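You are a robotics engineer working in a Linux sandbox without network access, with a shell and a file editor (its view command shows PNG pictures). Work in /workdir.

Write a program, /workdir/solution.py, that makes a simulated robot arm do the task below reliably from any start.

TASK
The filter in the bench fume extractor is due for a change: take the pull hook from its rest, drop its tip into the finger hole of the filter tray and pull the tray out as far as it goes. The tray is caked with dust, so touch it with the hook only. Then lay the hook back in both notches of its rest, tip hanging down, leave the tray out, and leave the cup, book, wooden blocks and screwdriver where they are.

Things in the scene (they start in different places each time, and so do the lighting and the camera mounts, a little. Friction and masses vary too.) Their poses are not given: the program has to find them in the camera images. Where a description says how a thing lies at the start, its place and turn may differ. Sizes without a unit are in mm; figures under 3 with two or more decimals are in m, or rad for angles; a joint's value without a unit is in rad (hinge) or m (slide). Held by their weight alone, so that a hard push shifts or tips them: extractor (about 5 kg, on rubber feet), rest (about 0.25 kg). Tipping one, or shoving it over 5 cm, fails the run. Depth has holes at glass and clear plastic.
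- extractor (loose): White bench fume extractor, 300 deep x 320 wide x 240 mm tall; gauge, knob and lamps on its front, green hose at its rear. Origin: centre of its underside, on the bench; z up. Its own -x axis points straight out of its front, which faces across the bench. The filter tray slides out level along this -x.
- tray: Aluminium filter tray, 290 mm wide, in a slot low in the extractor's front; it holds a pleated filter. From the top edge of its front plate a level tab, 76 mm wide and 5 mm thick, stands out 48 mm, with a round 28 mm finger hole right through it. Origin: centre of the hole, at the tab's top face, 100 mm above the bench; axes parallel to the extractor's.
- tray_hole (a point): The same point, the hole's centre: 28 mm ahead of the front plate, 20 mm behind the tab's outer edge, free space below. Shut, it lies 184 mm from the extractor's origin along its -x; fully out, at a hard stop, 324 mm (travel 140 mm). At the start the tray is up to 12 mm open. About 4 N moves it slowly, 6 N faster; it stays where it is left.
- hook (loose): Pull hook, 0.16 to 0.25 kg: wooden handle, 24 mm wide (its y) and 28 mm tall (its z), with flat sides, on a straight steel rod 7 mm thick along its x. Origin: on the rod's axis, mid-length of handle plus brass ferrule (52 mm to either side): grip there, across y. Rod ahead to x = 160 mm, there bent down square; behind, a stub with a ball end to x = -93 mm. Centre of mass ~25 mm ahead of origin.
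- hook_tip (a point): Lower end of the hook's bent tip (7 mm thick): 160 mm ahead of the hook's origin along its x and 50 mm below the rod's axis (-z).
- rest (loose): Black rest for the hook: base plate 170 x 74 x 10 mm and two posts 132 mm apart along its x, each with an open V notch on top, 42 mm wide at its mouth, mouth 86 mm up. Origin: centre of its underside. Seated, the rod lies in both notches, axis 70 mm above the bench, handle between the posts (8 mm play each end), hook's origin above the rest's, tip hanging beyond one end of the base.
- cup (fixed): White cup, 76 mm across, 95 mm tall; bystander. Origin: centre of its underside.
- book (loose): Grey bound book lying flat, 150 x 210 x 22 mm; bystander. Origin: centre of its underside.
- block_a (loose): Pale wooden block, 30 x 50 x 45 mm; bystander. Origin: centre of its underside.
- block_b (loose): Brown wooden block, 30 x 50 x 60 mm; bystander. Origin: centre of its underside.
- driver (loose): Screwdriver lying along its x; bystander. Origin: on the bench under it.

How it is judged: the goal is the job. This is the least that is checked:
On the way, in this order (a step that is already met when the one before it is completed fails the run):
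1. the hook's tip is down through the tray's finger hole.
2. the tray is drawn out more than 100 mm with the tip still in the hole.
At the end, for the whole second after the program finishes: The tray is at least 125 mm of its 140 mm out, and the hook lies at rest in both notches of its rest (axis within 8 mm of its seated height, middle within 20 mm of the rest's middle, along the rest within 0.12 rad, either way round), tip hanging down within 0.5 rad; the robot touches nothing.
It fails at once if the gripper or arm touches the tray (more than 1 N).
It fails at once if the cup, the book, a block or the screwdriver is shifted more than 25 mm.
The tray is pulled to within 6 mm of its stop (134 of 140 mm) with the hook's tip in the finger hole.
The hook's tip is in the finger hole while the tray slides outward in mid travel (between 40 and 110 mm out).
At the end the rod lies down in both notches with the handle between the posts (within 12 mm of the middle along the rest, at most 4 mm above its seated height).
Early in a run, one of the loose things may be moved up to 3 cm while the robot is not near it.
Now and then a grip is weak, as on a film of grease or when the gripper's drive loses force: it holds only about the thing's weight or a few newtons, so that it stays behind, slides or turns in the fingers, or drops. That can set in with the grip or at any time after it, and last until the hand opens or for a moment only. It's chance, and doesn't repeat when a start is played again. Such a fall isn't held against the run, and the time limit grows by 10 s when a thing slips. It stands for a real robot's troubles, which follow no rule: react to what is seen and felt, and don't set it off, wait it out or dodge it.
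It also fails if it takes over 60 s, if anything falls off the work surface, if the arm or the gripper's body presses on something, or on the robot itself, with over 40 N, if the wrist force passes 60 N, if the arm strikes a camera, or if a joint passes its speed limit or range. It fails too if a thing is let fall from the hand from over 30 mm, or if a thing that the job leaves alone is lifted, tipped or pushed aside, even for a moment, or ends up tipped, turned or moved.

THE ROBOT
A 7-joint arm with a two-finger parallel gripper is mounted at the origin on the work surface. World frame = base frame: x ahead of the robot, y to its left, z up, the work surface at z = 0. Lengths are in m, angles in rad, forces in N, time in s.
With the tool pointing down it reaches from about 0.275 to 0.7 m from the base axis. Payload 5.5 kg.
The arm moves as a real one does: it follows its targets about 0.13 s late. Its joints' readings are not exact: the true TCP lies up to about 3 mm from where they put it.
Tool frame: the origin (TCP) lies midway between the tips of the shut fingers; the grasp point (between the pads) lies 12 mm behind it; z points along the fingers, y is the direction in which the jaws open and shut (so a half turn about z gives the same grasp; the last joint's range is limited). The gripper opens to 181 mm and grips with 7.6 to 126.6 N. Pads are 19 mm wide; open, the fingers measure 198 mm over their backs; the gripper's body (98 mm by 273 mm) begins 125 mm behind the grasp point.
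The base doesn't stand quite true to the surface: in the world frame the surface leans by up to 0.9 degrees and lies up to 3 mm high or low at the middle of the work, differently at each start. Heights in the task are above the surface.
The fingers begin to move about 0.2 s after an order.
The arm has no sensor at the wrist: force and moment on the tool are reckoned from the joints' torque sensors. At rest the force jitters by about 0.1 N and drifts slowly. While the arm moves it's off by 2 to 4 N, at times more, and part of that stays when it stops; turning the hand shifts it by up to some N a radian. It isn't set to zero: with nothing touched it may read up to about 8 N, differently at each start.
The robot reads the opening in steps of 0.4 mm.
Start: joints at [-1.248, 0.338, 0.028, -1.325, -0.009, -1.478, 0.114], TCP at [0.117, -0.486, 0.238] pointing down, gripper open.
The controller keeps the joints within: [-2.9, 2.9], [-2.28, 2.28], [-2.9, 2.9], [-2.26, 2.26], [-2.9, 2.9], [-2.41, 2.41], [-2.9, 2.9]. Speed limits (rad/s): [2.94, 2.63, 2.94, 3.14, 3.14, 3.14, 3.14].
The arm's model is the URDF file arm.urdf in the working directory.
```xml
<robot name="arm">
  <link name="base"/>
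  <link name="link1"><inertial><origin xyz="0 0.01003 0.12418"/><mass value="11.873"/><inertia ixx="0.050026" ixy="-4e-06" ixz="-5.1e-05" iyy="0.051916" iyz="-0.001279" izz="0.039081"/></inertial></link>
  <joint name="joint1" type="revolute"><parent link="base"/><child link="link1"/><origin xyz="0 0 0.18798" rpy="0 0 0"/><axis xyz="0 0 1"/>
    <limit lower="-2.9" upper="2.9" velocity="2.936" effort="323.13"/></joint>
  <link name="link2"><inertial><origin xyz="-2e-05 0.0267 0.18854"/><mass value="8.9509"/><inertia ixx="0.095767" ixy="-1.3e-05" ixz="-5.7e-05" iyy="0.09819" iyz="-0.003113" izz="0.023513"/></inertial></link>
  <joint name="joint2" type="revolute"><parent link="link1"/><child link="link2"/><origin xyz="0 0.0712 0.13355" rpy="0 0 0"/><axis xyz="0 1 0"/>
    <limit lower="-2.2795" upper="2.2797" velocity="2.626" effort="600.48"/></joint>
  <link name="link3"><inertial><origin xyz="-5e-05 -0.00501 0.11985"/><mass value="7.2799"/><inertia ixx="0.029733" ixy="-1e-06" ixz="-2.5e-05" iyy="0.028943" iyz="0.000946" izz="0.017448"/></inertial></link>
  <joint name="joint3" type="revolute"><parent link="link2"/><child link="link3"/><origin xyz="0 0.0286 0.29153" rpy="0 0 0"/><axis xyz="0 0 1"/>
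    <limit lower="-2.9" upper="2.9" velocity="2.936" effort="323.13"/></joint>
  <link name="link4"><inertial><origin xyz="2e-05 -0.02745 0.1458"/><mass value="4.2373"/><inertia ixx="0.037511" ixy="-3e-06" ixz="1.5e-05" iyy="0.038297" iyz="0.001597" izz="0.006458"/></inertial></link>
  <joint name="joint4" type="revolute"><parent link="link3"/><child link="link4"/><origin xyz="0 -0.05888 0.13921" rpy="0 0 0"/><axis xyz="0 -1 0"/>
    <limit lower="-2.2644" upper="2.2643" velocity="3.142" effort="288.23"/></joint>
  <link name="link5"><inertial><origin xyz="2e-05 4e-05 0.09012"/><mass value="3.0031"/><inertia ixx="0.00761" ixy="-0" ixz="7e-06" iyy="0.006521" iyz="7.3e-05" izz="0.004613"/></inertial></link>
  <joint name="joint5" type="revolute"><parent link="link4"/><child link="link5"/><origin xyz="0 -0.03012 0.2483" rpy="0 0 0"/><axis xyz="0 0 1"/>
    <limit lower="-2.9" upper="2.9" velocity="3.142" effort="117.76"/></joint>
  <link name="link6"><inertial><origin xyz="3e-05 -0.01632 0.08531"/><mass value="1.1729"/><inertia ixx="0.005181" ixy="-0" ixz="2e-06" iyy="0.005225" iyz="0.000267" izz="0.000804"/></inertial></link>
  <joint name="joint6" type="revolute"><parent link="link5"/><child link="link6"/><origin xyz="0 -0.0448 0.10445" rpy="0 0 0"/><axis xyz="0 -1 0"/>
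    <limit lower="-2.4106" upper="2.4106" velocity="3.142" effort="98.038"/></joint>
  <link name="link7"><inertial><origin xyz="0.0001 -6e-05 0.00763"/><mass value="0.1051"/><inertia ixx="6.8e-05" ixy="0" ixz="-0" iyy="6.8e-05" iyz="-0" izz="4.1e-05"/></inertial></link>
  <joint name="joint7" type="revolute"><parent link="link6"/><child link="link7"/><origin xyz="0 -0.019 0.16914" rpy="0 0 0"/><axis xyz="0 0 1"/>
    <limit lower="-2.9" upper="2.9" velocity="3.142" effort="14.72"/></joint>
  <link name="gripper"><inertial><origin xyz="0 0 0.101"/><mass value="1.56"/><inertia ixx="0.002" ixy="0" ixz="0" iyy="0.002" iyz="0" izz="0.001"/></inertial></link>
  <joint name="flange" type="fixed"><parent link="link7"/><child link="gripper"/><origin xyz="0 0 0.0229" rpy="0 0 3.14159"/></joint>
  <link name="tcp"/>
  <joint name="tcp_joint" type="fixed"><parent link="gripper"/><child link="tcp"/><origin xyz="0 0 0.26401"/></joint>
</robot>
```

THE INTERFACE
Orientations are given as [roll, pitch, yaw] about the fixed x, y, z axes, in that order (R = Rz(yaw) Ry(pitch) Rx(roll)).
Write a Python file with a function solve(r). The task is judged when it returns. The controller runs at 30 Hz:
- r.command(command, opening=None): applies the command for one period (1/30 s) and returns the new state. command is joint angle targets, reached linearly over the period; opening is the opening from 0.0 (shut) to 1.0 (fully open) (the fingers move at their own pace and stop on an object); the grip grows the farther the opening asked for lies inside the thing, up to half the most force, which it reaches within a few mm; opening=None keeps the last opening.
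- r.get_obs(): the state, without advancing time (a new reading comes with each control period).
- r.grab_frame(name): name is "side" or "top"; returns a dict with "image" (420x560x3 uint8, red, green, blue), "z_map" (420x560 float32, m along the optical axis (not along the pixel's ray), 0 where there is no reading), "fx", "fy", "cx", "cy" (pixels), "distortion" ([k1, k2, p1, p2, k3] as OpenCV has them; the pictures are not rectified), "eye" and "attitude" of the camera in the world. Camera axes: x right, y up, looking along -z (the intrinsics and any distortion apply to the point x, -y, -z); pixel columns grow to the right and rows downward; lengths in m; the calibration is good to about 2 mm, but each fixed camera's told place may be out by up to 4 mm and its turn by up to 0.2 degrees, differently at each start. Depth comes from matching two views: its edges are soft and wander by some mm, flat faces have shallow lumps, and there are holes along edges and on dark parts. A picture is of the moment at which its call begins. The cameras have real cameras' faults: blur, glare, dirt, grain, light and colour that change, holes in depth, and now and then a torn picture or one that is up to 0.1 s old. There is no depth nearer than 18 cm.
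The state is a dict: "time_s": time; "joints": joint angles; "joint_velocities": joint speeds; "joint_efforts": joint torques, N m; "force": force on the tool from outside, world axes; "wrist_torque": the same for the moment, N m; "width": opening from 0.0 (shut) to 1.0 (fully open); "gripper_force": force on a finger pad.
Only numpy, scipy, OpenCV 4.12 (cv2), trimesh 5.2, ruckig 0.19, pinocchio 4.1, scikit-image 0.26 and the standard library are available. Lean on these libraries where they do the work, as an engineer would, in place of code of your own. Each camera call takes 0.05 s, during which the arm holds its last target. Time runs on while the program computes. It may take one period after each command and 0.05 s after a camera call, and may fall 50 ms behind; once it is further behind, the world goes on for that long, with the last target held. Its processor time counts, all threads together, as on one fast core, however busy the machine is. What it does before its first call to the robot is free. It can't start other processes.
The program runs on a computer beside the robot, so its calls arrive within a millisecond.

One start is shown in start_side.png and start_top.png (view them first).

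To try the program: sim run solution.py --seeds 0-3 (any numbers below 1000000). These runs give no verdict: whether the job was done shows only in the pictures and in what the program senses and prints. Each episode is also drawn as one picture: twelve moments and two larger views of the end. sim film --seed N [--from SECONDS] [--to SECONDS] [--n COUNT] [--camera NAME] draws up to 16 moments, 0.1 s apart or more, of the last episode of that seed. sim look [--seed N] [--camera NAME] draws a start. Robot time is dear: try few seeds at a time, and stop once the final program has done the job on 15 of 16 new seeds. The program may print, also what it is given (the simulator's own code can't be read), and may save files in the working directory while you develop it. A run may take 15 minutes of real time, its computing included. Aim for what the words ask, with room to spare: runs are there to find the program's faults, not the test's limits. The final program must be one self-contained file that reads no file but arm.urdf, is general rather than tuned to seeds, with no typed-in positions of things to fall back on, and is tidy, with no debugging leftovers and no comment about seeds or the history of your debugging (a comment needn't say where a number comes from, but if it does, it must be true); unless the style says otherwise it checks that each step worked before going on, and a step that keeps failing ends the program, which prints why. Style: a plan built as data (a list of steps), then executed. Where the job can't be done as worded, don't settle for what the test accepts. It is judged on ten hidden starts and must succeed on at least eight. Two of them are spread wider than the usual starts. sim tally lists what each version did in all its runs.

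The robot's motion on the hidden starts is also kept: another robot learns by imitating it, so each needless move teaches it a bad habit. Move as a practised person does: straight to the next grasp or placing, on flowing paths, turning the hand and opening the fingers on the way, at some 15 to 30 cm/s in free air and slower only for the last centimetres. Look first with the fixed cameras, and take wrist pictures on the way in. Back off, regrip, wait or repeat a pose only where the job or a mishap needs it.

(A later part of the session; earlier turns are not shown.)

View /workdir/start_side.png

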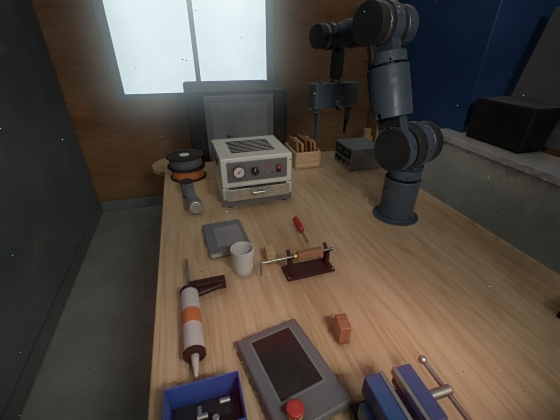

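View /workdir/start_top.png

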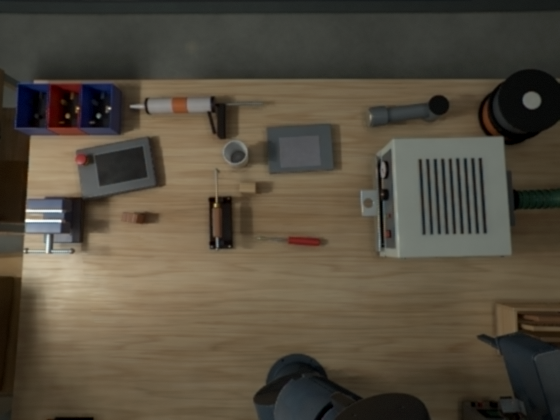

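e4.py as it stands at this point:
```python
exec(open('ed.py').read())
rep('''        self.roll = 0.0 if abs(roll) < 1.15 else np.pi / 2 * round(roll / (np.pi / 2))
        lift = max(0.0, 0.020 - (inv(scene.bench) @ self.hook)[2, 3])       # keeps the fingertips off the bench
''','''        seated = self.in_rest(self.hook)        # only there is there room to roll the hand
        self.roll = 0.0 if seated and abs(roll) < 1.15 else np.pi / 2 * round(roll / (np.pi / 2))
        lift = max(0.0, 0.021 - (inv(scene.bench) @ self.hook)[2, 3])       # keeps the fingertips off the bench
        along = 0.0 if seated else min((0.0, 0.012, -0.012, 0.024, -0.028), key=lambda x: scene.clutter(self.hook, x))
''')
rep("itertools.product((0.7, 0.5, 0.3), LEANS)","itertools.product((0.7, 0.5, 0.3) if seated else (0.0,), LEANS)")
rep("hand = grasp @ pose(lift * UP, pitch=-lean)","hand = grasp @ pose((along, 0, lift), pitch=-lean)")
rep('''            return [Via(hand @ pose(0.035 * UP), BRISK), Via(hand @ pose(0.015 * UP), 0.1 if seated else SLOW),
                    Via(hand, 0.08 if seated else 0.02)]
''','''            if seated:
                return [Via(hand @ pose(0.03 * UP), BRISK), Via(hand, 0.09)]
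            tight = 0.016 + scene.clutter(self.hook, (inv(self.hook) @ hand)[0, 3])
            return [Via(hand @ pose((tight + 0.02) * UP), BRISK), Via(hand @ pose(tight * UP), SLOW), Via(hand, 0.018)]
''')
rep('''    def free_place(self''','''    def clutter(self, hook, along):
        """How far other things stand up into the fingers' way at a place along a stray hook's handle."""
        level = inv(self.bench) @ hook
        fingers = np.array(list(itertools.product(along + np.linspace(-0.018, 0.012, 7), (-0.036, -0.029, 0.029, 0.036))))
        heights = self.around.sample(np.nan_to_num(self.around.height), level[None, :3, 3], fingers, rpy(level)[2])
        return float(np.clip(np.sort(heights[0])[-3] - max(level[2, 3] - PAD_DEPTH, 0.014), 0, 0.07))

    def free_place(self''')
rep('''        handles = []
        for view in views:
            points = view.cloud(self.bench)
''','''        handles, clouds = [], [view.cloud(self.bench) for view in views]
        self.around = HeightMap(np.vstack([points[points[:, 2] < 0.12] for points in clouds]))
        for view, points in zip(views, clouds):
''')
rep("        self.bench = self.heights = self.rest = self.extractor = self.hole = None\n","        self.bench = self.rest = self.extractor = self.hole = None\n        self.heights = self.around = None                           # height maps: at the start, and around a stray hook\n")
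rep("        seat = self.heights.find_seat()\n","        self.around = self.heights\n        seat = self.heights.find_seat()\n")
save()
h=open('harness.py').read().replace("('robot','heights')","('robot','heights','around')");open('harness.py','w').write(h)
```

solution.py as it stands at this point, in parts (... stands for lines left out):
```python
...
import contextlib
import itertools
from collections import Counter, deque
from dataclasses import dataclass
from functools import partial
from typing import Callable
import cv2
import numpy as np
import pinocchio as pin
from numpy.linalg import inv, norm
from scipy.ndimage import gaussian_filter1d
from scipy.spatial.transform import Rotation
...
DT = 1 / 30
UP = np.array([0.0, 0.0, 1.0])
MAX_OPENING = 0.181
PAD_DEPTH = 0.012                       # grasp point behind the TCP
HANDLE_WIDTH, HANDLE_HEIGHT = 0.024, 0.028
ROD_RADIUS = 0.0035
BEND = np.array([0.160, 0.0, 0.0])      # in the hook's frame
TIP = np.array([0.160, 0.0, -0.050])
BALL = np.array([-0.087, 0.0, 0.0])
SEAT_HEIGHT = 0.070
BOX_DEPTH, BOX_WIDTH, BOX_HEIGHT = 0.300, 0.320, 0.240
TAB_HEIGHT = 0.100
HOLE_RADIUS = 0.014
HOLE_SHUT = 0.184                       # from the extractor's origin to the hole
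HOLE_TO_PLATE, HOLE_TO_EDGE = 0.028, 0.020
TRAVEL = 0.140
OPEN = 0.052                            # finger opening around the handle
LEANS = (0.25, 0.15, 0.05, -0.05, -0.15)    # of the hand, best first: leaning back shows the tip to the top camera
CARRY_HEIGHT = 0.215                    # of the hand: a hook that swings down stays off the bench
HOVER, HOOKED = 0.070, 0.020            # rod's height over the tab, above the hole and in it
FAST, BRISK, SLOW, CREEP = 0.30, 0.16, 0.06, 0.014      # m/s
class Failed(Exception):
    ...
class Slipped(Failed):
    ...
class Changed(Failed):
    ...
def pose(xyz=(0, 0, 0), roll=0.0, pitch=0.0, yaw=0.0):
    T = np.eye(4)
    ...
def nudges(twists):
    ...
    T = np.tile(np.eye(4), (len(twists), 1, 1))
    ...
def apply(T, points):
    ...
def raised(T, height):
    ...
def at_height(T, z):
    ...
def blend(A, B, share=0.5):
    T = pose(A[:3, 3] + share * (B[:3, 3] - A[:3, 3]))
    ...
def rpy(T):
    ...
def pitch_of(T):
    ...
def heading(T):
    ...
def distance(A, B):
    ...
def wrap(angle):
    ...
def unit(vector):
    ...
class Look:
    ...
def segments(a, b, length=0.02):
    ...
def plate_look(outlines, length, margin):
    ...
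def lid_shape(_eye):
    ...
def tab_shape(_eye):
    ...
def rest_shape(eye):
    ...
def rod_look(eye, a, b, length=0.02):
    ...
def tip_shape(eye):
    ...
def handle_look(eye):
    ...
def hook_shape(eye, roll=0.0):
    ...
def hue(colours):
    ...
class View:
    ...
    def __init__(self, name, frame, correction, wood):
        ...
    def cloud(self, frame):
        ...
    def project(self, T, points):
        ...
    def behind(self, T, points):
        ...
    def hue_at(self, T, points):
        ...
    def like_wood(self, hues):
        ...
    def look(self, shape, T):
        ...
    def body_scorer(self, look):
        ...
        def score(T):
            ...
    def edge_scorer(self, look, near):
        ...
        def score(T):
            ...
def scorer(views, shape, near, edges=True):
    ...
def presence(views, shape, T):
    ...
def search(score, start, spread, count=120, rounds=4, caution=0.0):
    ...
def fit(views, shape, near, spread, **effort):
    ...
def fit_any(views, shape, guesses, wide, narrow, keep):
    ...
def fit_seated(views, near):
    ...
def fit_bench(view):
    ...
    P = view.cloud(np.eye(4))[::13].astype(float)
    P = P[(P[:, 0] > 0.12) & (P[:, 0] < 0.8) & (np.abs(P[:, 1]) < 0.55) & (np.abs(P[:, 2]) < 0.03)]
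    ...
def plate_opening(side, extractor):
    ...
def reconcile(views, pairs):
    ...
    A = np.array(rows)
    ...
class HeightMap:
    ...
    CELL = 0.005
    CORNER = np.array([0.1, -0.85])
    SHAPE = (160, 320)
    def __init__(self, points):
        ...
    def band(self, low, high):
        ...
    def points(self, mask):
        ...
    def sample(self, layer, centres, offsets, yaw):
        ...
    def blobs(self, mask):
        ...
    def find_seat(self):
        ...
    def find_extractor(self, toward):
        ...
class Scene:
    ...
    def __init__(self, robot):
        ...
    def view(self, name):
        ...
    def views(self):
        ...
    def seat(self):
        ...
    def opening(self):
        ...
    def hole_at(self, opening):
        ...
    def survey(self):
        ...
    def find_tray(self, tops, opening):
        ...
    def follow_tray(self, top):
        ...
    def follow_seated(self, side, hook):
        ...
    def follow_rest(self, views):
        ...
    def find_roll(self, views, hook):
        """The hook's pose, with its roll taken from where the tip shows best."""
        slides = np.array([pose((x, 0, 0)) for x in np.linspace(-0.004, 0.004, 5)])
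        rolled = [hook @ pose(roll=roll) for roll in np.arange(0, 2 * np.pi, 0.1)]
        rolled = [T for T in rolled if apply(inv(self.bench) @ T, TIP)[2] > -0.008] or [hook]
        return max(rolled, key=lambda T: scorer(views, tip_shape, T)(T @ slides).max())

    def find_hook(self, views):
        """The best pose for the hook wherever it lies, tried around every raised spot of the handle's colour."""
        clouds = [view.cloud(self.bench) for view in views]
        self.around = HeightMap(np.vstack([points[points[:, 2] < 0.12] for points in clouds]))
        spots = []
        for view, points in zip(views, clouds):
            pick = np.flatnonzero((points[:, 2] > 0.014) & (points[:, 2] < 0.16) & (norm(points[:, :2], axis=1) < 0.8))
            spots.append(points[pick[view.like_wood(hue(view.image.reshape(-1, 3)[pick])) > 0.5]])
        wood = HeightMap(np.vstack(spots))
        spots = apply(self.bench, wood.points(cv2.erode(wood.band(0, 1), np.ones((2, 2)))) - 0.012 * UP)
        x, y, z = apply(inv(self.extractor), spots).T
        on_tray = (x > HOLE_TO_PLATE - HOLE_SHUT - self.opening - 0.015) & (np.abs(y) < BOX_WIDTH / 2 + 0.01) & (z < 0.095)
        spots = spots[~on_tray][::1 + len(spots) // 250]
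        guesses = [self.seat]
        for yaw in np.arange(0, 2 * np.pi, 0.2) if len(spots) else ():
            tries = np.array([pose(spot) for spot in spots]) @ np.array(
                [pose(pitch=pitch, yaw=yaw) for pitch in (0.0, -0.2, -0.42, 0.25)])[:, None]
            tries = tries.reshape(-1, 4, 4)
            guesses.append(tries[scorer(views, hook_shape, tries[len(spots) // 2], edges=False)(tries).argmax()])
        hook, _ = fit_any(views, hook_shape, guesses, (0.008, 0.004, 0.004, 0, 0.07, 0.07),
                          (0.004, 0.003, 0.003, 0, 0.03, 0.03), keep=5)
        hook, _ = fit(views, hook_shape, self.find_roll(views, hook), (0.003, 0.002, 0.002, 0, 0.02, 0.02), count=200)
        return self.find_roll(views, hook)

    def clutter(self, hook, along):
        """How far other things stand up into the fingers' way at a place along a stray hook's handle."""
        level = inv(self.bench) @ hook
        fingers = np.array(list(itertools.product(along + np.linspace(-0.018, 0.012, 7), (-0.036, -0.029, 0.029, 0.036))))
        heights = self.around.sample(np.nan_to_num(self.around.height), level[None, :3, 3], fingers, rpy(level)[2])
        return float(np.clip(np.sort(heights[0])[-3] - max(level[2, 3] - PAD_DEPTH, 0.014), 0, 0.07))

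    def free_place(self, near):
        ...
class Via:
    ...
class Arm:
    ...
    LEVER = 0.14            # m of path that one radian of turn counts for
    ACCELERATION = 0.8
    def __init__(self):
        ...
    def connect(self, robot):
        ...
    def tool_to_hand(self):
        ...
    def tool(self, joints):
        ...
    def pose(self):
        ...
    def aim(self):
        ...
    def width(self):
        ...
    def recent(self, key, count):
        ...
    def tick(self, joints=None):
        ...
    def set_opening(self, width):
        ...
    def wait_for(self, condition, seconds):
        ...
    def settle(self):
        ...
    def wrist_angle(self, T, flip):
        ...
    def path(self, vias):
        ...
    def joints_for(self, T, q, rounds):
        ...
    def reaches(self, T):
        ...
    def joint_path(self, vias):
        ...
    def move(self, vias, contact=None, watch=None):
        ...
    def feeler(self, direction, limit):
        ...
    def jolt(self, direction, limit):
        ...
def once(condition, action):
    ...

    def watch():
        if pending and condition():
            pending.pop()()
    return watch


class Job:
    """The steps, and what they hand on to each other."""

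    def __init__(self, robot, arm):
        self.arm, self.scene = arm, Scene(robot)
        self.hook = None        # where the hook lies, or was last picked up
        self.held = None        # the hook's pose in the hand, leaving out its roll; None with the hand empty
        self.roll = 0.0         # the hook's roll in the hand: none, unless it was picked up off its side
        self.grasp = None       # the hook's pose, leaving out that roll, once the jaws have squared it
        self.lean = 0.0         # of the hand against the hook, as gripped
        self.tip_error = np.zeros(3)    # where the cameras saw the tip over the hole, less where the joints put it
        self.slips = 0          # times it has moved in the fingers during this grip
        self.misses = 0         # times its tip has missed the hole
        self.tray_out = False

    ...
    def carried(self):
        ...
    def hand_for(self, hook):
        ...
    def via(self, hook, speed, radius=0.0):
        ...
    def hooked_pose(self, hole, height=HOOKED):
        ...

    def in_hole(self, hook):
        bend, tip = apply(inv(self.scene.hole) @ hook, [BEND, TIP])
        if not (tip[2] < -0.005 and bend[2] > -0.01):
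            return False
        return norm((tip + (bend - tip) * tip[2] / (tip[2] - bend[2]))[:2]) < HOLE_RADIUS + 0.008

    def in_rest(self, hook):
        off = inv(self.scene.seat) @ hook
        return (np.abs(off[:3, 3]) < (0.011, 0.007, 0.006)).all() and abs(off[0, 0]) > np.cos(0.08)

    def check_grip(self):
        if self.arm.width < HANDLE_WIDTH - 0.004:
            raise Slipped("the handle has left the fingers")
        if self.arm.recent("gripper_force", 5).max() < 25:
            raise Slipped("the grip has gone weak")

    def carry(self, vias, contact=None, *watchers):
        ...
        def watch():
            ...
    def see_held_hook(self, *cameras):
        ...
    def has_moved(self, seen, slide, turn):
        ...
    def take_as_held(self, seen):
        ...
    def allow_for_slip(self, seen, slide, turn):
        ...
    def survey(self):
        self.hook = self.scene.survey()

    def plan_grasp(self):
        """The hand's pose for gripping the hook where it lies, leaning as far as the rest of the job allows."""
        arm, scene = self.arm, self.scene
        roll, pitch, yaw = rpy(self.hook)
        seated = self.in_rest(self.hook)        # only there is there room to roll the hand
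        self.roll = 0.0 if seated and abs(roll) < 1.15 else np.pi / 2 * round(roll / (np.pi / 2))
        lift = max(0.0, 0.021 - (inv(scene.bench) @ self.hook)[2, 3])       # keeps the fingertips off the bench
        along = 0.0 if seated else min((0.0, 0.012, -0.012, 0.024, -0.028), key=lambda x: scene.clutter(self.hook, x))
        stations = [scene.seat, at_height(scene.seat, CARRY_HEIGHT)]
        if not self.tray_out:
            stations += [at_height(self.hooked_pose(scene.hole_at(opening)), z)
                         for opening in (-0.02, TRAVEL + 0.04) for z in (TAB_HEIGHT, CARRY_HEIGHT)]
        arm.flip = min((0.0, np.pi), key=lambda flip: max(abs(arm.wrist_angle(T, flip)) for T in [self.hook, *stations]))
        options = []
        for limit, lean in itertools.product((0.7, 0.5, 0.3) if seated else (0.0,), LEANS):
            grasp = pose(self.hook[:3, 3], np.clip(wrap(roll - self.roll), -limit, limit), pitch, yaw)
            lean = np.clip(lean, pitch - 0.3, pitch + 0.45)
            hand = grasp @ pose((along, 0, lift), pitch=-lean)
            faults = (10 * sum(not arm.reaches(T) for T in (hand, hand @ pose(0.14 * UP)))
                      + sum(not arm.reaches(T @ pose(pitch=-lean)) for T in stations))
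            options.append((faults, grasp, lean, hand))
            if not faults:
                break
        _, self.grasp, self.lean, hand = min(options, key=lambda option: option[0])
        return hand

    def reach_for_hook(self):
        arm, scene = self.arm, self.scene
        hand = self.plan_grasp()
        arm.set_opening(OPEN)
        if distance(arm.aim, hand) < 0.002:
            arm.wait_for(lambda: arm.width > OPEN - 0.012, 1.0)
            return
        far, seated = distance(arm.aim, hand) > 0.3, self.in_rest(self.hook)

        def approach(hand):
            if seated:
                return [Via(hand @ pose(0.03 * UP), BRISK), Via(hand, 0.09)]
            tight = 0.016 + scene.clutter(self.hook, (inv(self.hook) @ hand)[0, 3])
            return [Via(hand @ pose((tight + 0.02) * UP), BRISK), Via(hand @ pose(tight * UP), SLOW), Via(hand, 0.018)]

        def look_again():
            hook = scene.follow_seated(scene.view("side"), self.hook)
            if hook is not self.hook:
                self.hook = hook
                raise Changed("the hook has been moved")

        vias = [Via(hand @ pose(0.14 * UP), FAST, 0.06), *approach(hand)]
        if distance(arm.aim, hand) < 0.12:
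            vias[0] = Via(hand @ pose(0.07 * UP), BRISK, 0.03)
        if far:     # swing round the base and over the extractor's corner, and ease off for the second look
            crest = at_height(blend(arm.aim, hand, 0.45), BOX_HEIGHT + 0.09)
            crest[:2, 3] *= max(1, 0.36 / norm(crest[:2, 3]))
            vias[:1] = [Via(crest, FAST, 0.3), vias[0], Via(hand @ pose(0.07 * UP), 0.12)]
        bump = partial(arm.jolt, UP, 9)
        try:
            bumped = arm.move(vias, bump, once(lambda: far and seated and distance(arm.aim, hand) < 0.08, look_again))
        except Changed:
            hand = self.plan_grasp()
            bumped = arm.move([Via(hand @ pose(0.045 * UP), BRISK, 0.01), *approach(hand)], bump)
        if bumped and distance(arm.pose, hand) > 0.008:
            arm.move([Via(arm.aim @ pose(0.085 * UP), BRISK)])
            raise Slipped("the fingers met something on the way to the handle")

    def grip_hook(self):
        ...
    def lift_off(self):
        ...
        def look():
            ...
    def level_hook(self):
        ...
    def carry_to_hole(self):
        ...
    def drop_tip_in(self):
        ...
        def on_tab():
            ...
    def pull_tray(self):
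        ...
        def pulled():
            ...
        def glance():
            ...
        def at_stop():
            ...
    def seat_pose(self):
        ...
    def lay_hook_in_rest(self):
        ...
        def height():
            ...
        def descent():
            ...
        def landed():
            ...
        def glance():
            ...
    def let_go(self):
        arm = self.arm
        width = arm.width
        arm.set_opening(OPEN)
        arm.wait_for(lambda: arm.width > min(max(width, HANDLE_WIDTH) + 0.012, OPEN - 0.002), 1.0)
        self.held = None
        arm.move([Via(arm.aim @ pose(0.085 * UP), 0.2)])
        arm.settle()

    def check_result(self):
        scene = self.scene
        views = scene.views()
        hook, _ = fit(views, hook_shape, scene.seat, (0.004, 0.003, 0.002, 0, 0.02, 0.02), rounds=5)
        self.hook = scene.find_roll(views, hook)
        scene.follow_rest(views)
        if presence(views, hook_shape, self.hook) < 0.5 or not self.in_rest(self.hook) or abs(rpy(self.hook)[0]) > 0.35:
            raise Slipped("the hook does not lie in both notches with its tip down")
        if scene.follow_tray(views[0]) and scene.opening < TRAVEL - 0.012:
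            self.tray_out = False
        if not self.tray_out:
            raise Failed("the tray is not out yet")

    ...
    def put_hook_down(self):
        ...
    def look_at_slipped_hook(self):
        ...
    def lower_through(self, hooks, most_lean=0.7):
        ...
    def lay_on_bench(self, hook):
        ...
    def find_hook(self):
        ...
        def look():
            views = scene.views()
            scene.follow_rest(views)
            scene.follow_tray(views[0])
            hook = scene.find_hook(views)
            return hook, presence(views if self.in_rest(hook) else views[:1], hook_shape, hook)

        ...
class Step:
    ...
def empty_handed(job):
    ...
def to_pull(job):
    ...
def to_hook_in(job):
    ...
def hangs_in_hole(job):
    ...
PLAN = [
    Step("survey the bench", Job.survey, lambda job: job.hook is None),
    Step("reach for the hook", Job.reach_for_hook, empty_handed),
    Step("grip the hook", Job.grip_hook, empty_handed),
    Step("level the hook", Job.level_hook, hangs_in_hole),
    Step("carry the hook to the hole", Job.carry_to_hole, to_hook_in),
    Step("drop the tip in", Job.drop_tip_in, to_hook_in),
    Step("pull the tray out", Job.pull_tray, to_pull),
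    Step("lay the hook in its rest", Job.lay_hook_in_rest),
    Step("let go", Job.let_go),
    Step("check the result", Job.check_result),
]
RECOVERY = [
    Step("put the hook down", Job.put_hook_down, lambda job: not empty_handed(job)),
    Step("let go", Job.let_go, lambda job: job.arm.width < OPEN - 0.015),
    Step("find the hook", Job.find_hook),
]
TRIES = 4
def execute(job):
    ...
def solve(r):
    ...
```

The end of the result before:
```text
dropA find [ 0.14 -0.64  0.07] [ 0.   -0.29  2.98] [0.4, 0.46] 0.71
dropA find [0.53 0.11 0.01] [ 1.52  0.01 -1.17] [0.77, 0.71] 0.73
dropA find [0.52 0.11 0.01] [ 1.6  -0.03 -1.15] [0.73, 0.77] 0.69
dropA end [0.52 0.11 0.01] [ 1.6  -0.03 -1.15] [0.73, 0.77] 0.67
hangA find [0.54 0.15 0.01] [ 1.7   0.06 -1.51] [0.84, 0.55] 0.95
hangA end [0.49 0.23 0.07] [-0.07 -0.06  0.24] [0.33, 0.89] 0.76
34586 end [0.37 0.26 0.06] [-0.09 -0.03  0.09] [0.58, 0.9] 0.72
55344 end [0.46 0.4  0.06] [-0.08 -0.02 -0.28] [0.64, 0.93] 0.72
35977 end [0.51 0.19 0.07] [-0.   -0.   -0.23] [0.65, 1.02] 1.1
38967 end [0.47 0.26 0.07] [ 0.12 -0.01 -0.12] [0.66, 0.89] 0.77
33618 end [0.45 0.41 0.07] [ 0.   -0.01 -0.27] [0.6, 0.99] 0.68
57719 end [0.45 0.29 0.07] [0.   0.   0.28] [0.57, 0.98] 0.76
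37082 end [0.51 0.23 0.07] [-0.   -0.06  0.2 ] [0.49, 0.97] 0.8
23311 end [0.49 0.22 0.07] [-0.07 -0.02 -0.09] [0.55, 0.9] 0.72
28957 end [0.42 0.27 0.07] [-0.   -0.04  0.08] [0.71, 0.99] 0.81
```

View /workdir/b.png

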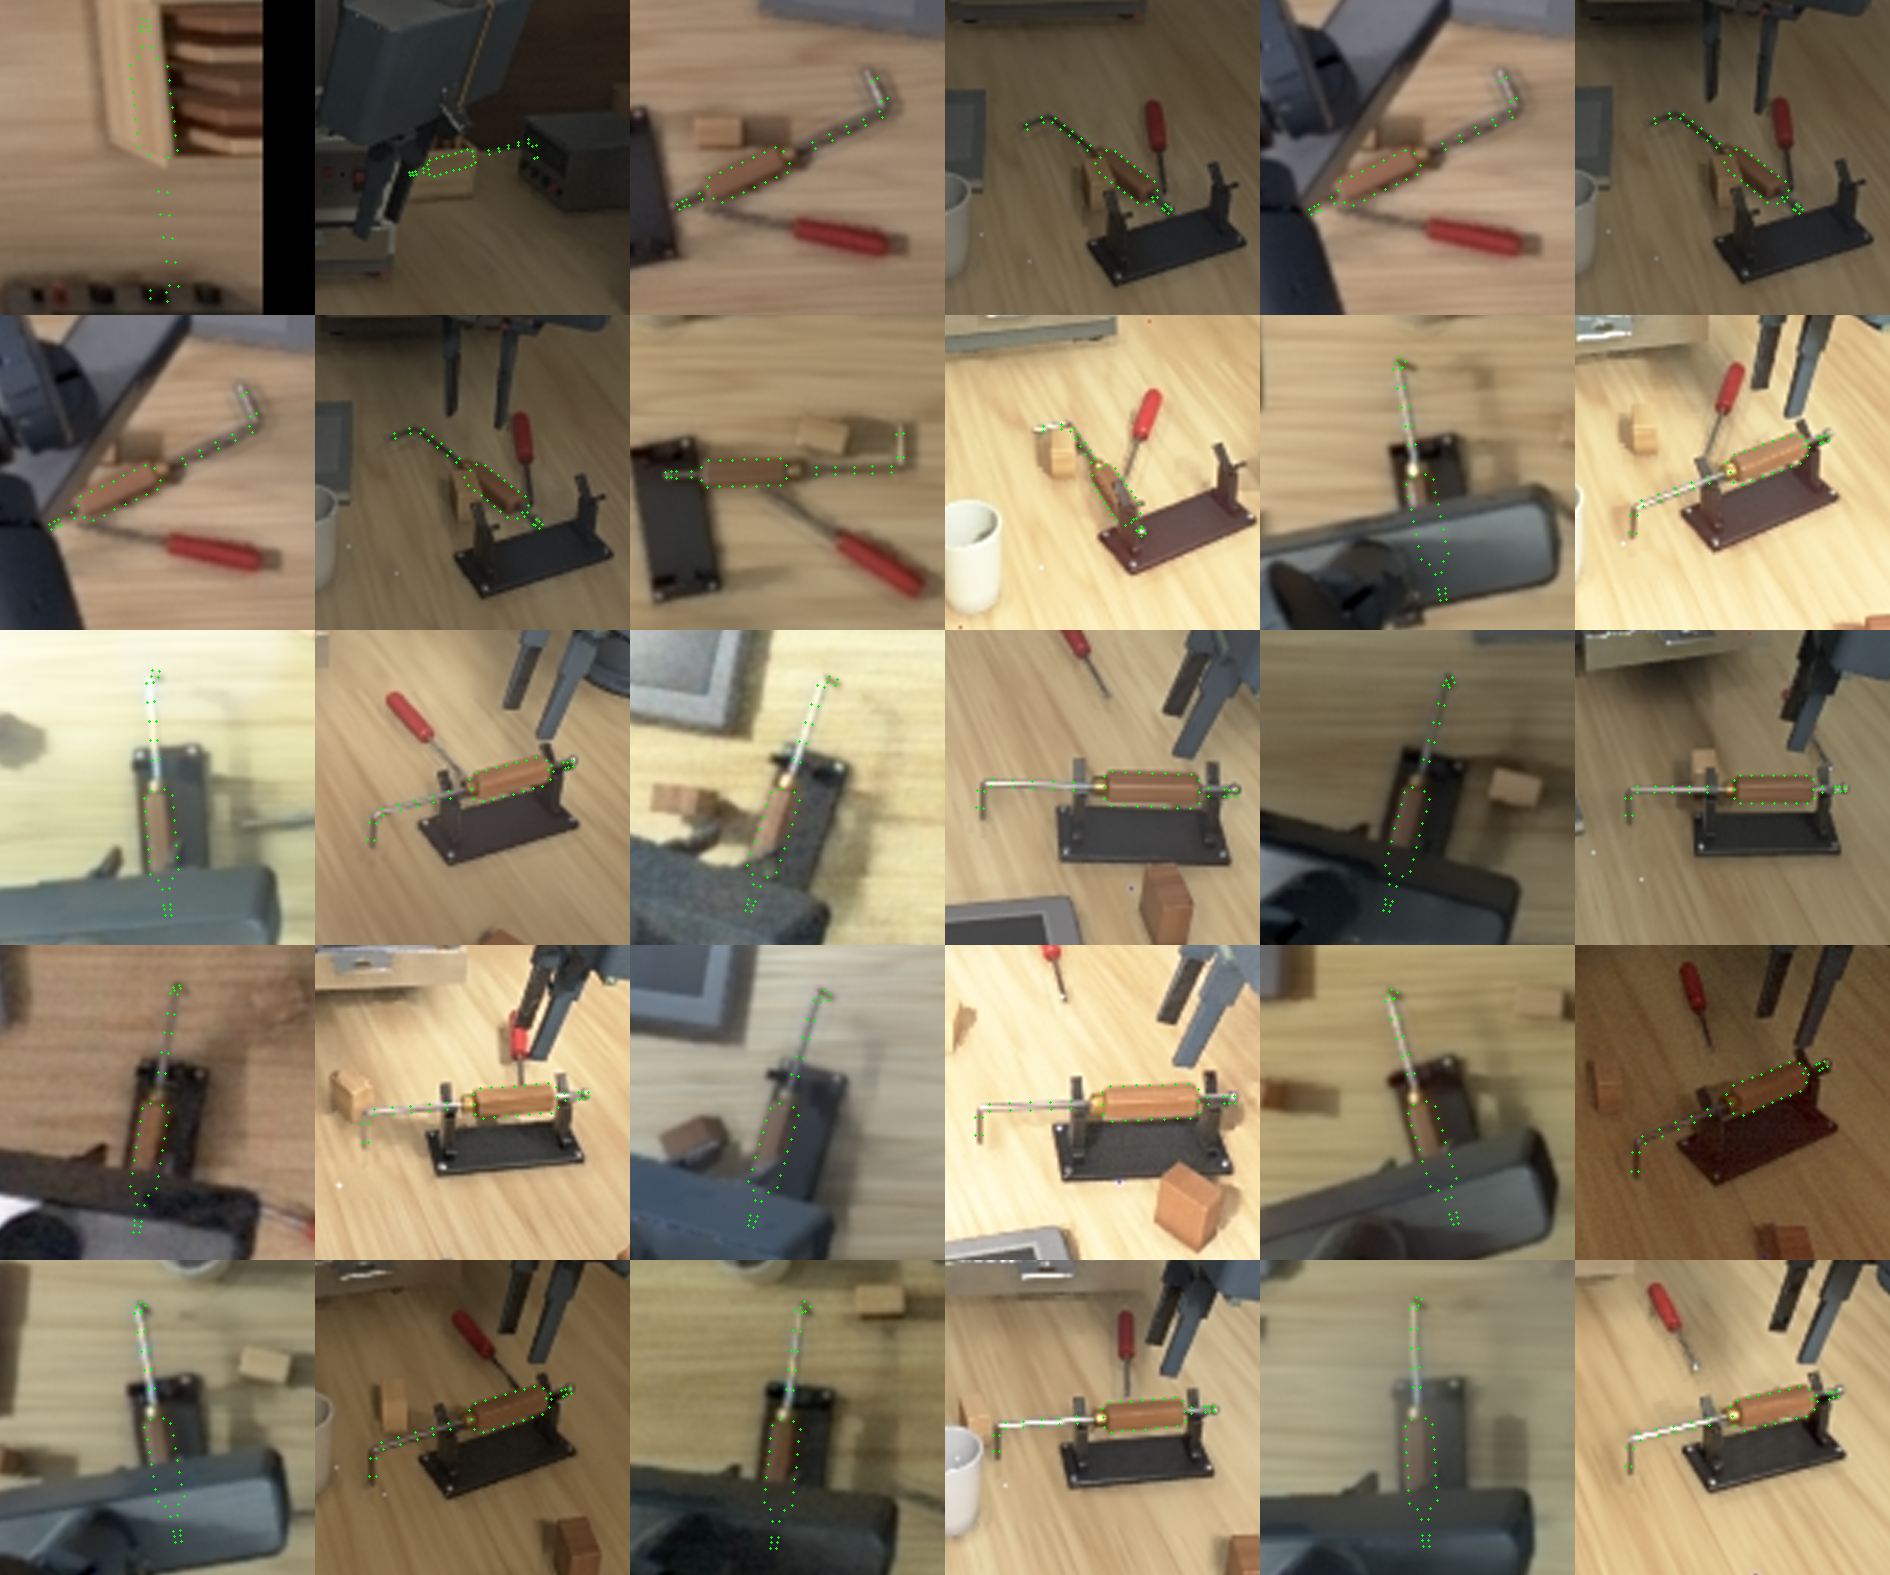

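```bash
cd /workdir; cat > e6.py <<'E'
exec(open('ed.py').read())
rep('''    def find_hook(self, views):
        """The best pose for the hook wherever it lies, tried around every raised spot of the handle's colour."""''','''    def in_rest(self, hook):
        off = inv(self.seat) @ hook
        return (np.abs(off[:3, 3] + 0.002 * UP) < (0.011, 0.008, 0.007)).all() and abs(off[0, 0]) > np.cos(0.1)

    def refine_hook(self, views, hook):
        """The hook's pose, roll included; in the rest, the notches give its height and pitch."""
        hook, _ = fit(views, hook_shape, hook, (0.003, 0.003, 0.002, 0, 0.02, 0.02), count=160)
        if self.in_rest(hook):
            off = inv(self.seat) @ hook
            hook = self.seat @ pose((off[0, 3], off[1, 3] / 2, 0), yaw=np.pi * (off[0, 0] < 0))
        return self.find_roll(views, hook)

    def find_hook(self, views, near):
        """The best pose for a hook lost near a point, tried around every raised spot of the handle's colour."""''')
rep('''            pick = np.flatnonzero((points[:, 2] > 0.014) & (points[:, 2] < 0.16) & (norm(points[:, :2], axis=1) < 0.8))
''','''            pick = np.flatnonzero((points[:, 2] > 0.014) & (points[:, 2] < 0.16))
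            pick = pick[norm(points[pick, :2] - near[:2], axis=1) < 0.42]
''')
between("        hook, _ = fit(views, hook_shape, self.find_roll","    def clutter(","        return self.refine_hook(views, self.find_roll(views, hook))\n\n")
i=s.index("    def in_rest(self, hook):\n        off = inv(self.scene.seat)");j=s.index("    def check_grip");s=s[:i]+s[j:]
i=s.index("class Job:");s=s[:i]+s[i:].replace("self.in_rest(","self.scene.in_rest(")
rep('''        hook, _ = fit(views, hook_shape, scene.seat, (0.004, 0.003, 0.002, 0, 0.02, 0.02), rounds=5)
        self.hook = scene.find_roll(views, hook)
        scene.follow_rest(views)
''','''        scene.follow_rest(views)
        self.hook = scene.refine_hook(views, scene.seat)
''')
rep("            hook = scene.find_hook(views)\n","            hook = scene.find_hook(views, self.lost_at)\n")
rep("        self.held = None\n        arm.move([Via(arm.aim @ pose(0.085","        self.held, self.lost_at = None, arm.aim[:3, 3]\n        arm.move([Via(arm.aim @ pose(0.085")
rep("        self.hook = self.scene.survey()\n","        self.hook = self.scene.survey()\n        self.lost_at = self.hook[:3, 3]\n")
rep("        self.held = None        # the hook's","        self.lost_at = None     # where the hand last parted from it\n        self.held = None        # the hook's")
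save()
h=open('harness.py').read().replace("_fh2(s,v)","_fh2(s,v,n)").replace("_fh(s,v)","_fh(s,v,n)");open('harness.py','w').write(h)
E
python3 e6.py; cat solution.py harness.py > dev.py
t(){ echo "$2" > fault.txt; sim run dev.py --seeds $1 | grep -v -e '^1 run' -e printed; }; t 10 "carry 1.2 3 25"; t 6 "carry 1.2 -1 23.93"; t 8 "pull 0.6 -1 23.94"
```

```text
seed 10: ran (35.61 s, 0.89 s of it while the program computed)
  peaks (forces smoothed over 0.04 s; joint_speed as a share of its limit): {'wrist_N': 12.49, 'joint_speed': 0.59}
      tray moved [19.9, 7.7, 0.0, -0.0, -0.0, 0.3] lid [19.5, 8.8] open 8.5 0.59
      5.48 seen ('side',) [-0.2, 1.4, -3.0, 0.0, 3.5, 0.1] [0.79]
    FAULT 6.2667
    7.1 s, carry the hook to the hole: the handle has left the fingers
      opening True 8.7 0.55;  find (array([0.527, 0.111, 0.009]), array([ 1.62,  0.02, -1.28]), [0.17, 0.74])
      opening True 9.0 0.53;  find (array([0.529, 0.108, 0.008]), array([ 1.52,  0.02, -1.29]), [0.78, 0.75])
      15.85 seen ('side',) [-1.3, -2.2, -0.1, 0.0, -7.2, -0.8] [0.8]
      17.87 seen ('side',) [-1.7, 0.2, 0.4, 0.0, 4.3, 1.4] [0.64]
      opening True 9.0 0.52;20.5 s, check the result: the tray is not out yet
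      tray moved [0.6, -0.1, 0.0, -0.0, 0.0, -0.8] lid [-0.2, 0.6] open 8.1 0.53
      23.45 seen ('side',) [-0.8, -0.1, -2.1, 0.0, -1.0, -0.7] [0.81]
      25.97 seen ('top', 'side') [-1.1, 0.5, -1.3, 0.0, 10.9, -2.7] [0.27, 0.52]
      tray moved [4.5, 0.2, 0.0, -0.0, 0.0, 0.9] lid [-0.3, 0.4] open 3.4 0.48
      opening True 43.5 0.54;  opening True 90.3 0.56;  opening True 139.7 0.53;  31.48 seen ('side',) [-1.7, 0.2, -1.7, -0.0, -6.9, -2.3] [0.83]
      opening True 139.8 0.52;Done: the tray is out and the hook is back in its rest.
    log 38266 end [0.6, -0.6, 0.0, -83.2, 0.0, 0.0] weak [] 0
seed 10 drawn, picture: /workdir/pics/film_33_10.png
seed 6: ran (28.52 s, 0.63 s of it while the program computed)
  peaks (forces smoothed over 0.04 s; joint_speed as a share of its limit): {'wrist_N': 11.63, 'joint_speed': 0.56}
      tray moved [-1.9, 23.7, 0.0, -0.0, 0.0, -1.4] lid [-1.5, 23.3] open 7.7 0.6
      5.38 seen ('side',) [-1.6, 2.0, -3.1, 0.0, -4.7, -2.3] [0.84]
    FAULT 6.1667
    7.1 s, carry the hook to the hole: the grip has gone weak
      7.10 seen ('top', 'side') [-7.6, 2.3, -0.1, -0.0, 565.1, -0.0] [0.52, 0.68]
      opening True 7.7 0.57;  8.82 seen ('top', 'side') [-0.1, 4.3, 0.6, 1.5, 261.6, 11.2] [0.82, 0.57]
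      opening True 8.6 0.54;  opening True 7.8 0.56;  find (array([0.521, 0.064, 0.023]), array([-0.  , -0.16, -0.86]), [0.92, 0.77])
      17.38 seen ('side',) [2.9, 0.7, -1.2, 0.0, -12.1, -2.6] [0.63]
      19.13 seen ('top', 'side') [1.6, -0.3, -1.5, -0.0, 3.4, -0.4] [0.5, 0.58]
      tray moved [0.1, -0.1, -0.0, -0.0, 0.0, -2.5] lid [-0.2, 0.2] open 7.5 0.48
      opening True 41.1 0.54;  opening True 89.2 0.58;  opening True 136.6 0.58;  24.42 seen ('side',) [3.8, -0.7, -1.1, -0.0, -5.6, -1.4] [0.82]
      opening True 139.4 0.55;Done: the tray is out and the hook is back in its rest.
    log 38967 end [2.3, -0.0, 0.0, -183.2, -0.0, -0.0] weak [] 0
seed 6 drawn, picture: /workdir/pics/film_34_6.png
seed 8: ran (24.93 s, 0.53 s of it while the program computed)
  peaks (forces smoothed over 0.04 s; joint_speed as a share of its limit): {'wrist_N': 13.35, 'joint_speed': 0.35}
      tray moved [-1.3, 15.1, 0.0, 0.0, 0.0, 1.0] lid [-2.2, 14.4] open 9.4 0.55
      5.33 seen ('side',) [0.2, -3.2, -1.1, 0.0, 4.9, -1.3] [0.79]
      7.54 seen ('top', 'side') [-0.2, -1.4, -0.5, 0.0, 12.5, 0.2] [0.24, 0.43]
      tray moved [-1.0, 1.0, -0.0, -0.0, 0.0, -7.1] lid [0.4, 1.8] open 10.7 0.43
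    FAULT 9.3083
      opening True 39.5 0.47;10.2 s, pull the tray out: the grip has gone weak
      10.19 seen ('top', 'side') [-0.6, -1.8, -1.5, -0.0, 3.2, 1.5] [0.37, 0.57]
      opening True 95.2 0.52;  opening True 96.1 0.41;  find (array([ 0.503, -0.041,  0.036]), array([-0.18, -0.46, -1.51]), [0.84, 0.7])
      opening True 124.1 0.52;  opening True 139.2 0.5;  20.81 seen ('side',) [-0.4, -5.4, 5.6, -0.0, 28.0, 1.0] [0.83]
      opening True 139.4 0.49;Done: the tray is out and the hook is back in its rest.
    log 35977 end [-0.3, -0.5, 0.0, -83.2, -0.0, -0.0] weak [] 0
seed 8 drawn, picture: /workdir/pics/film_35_8.png
```

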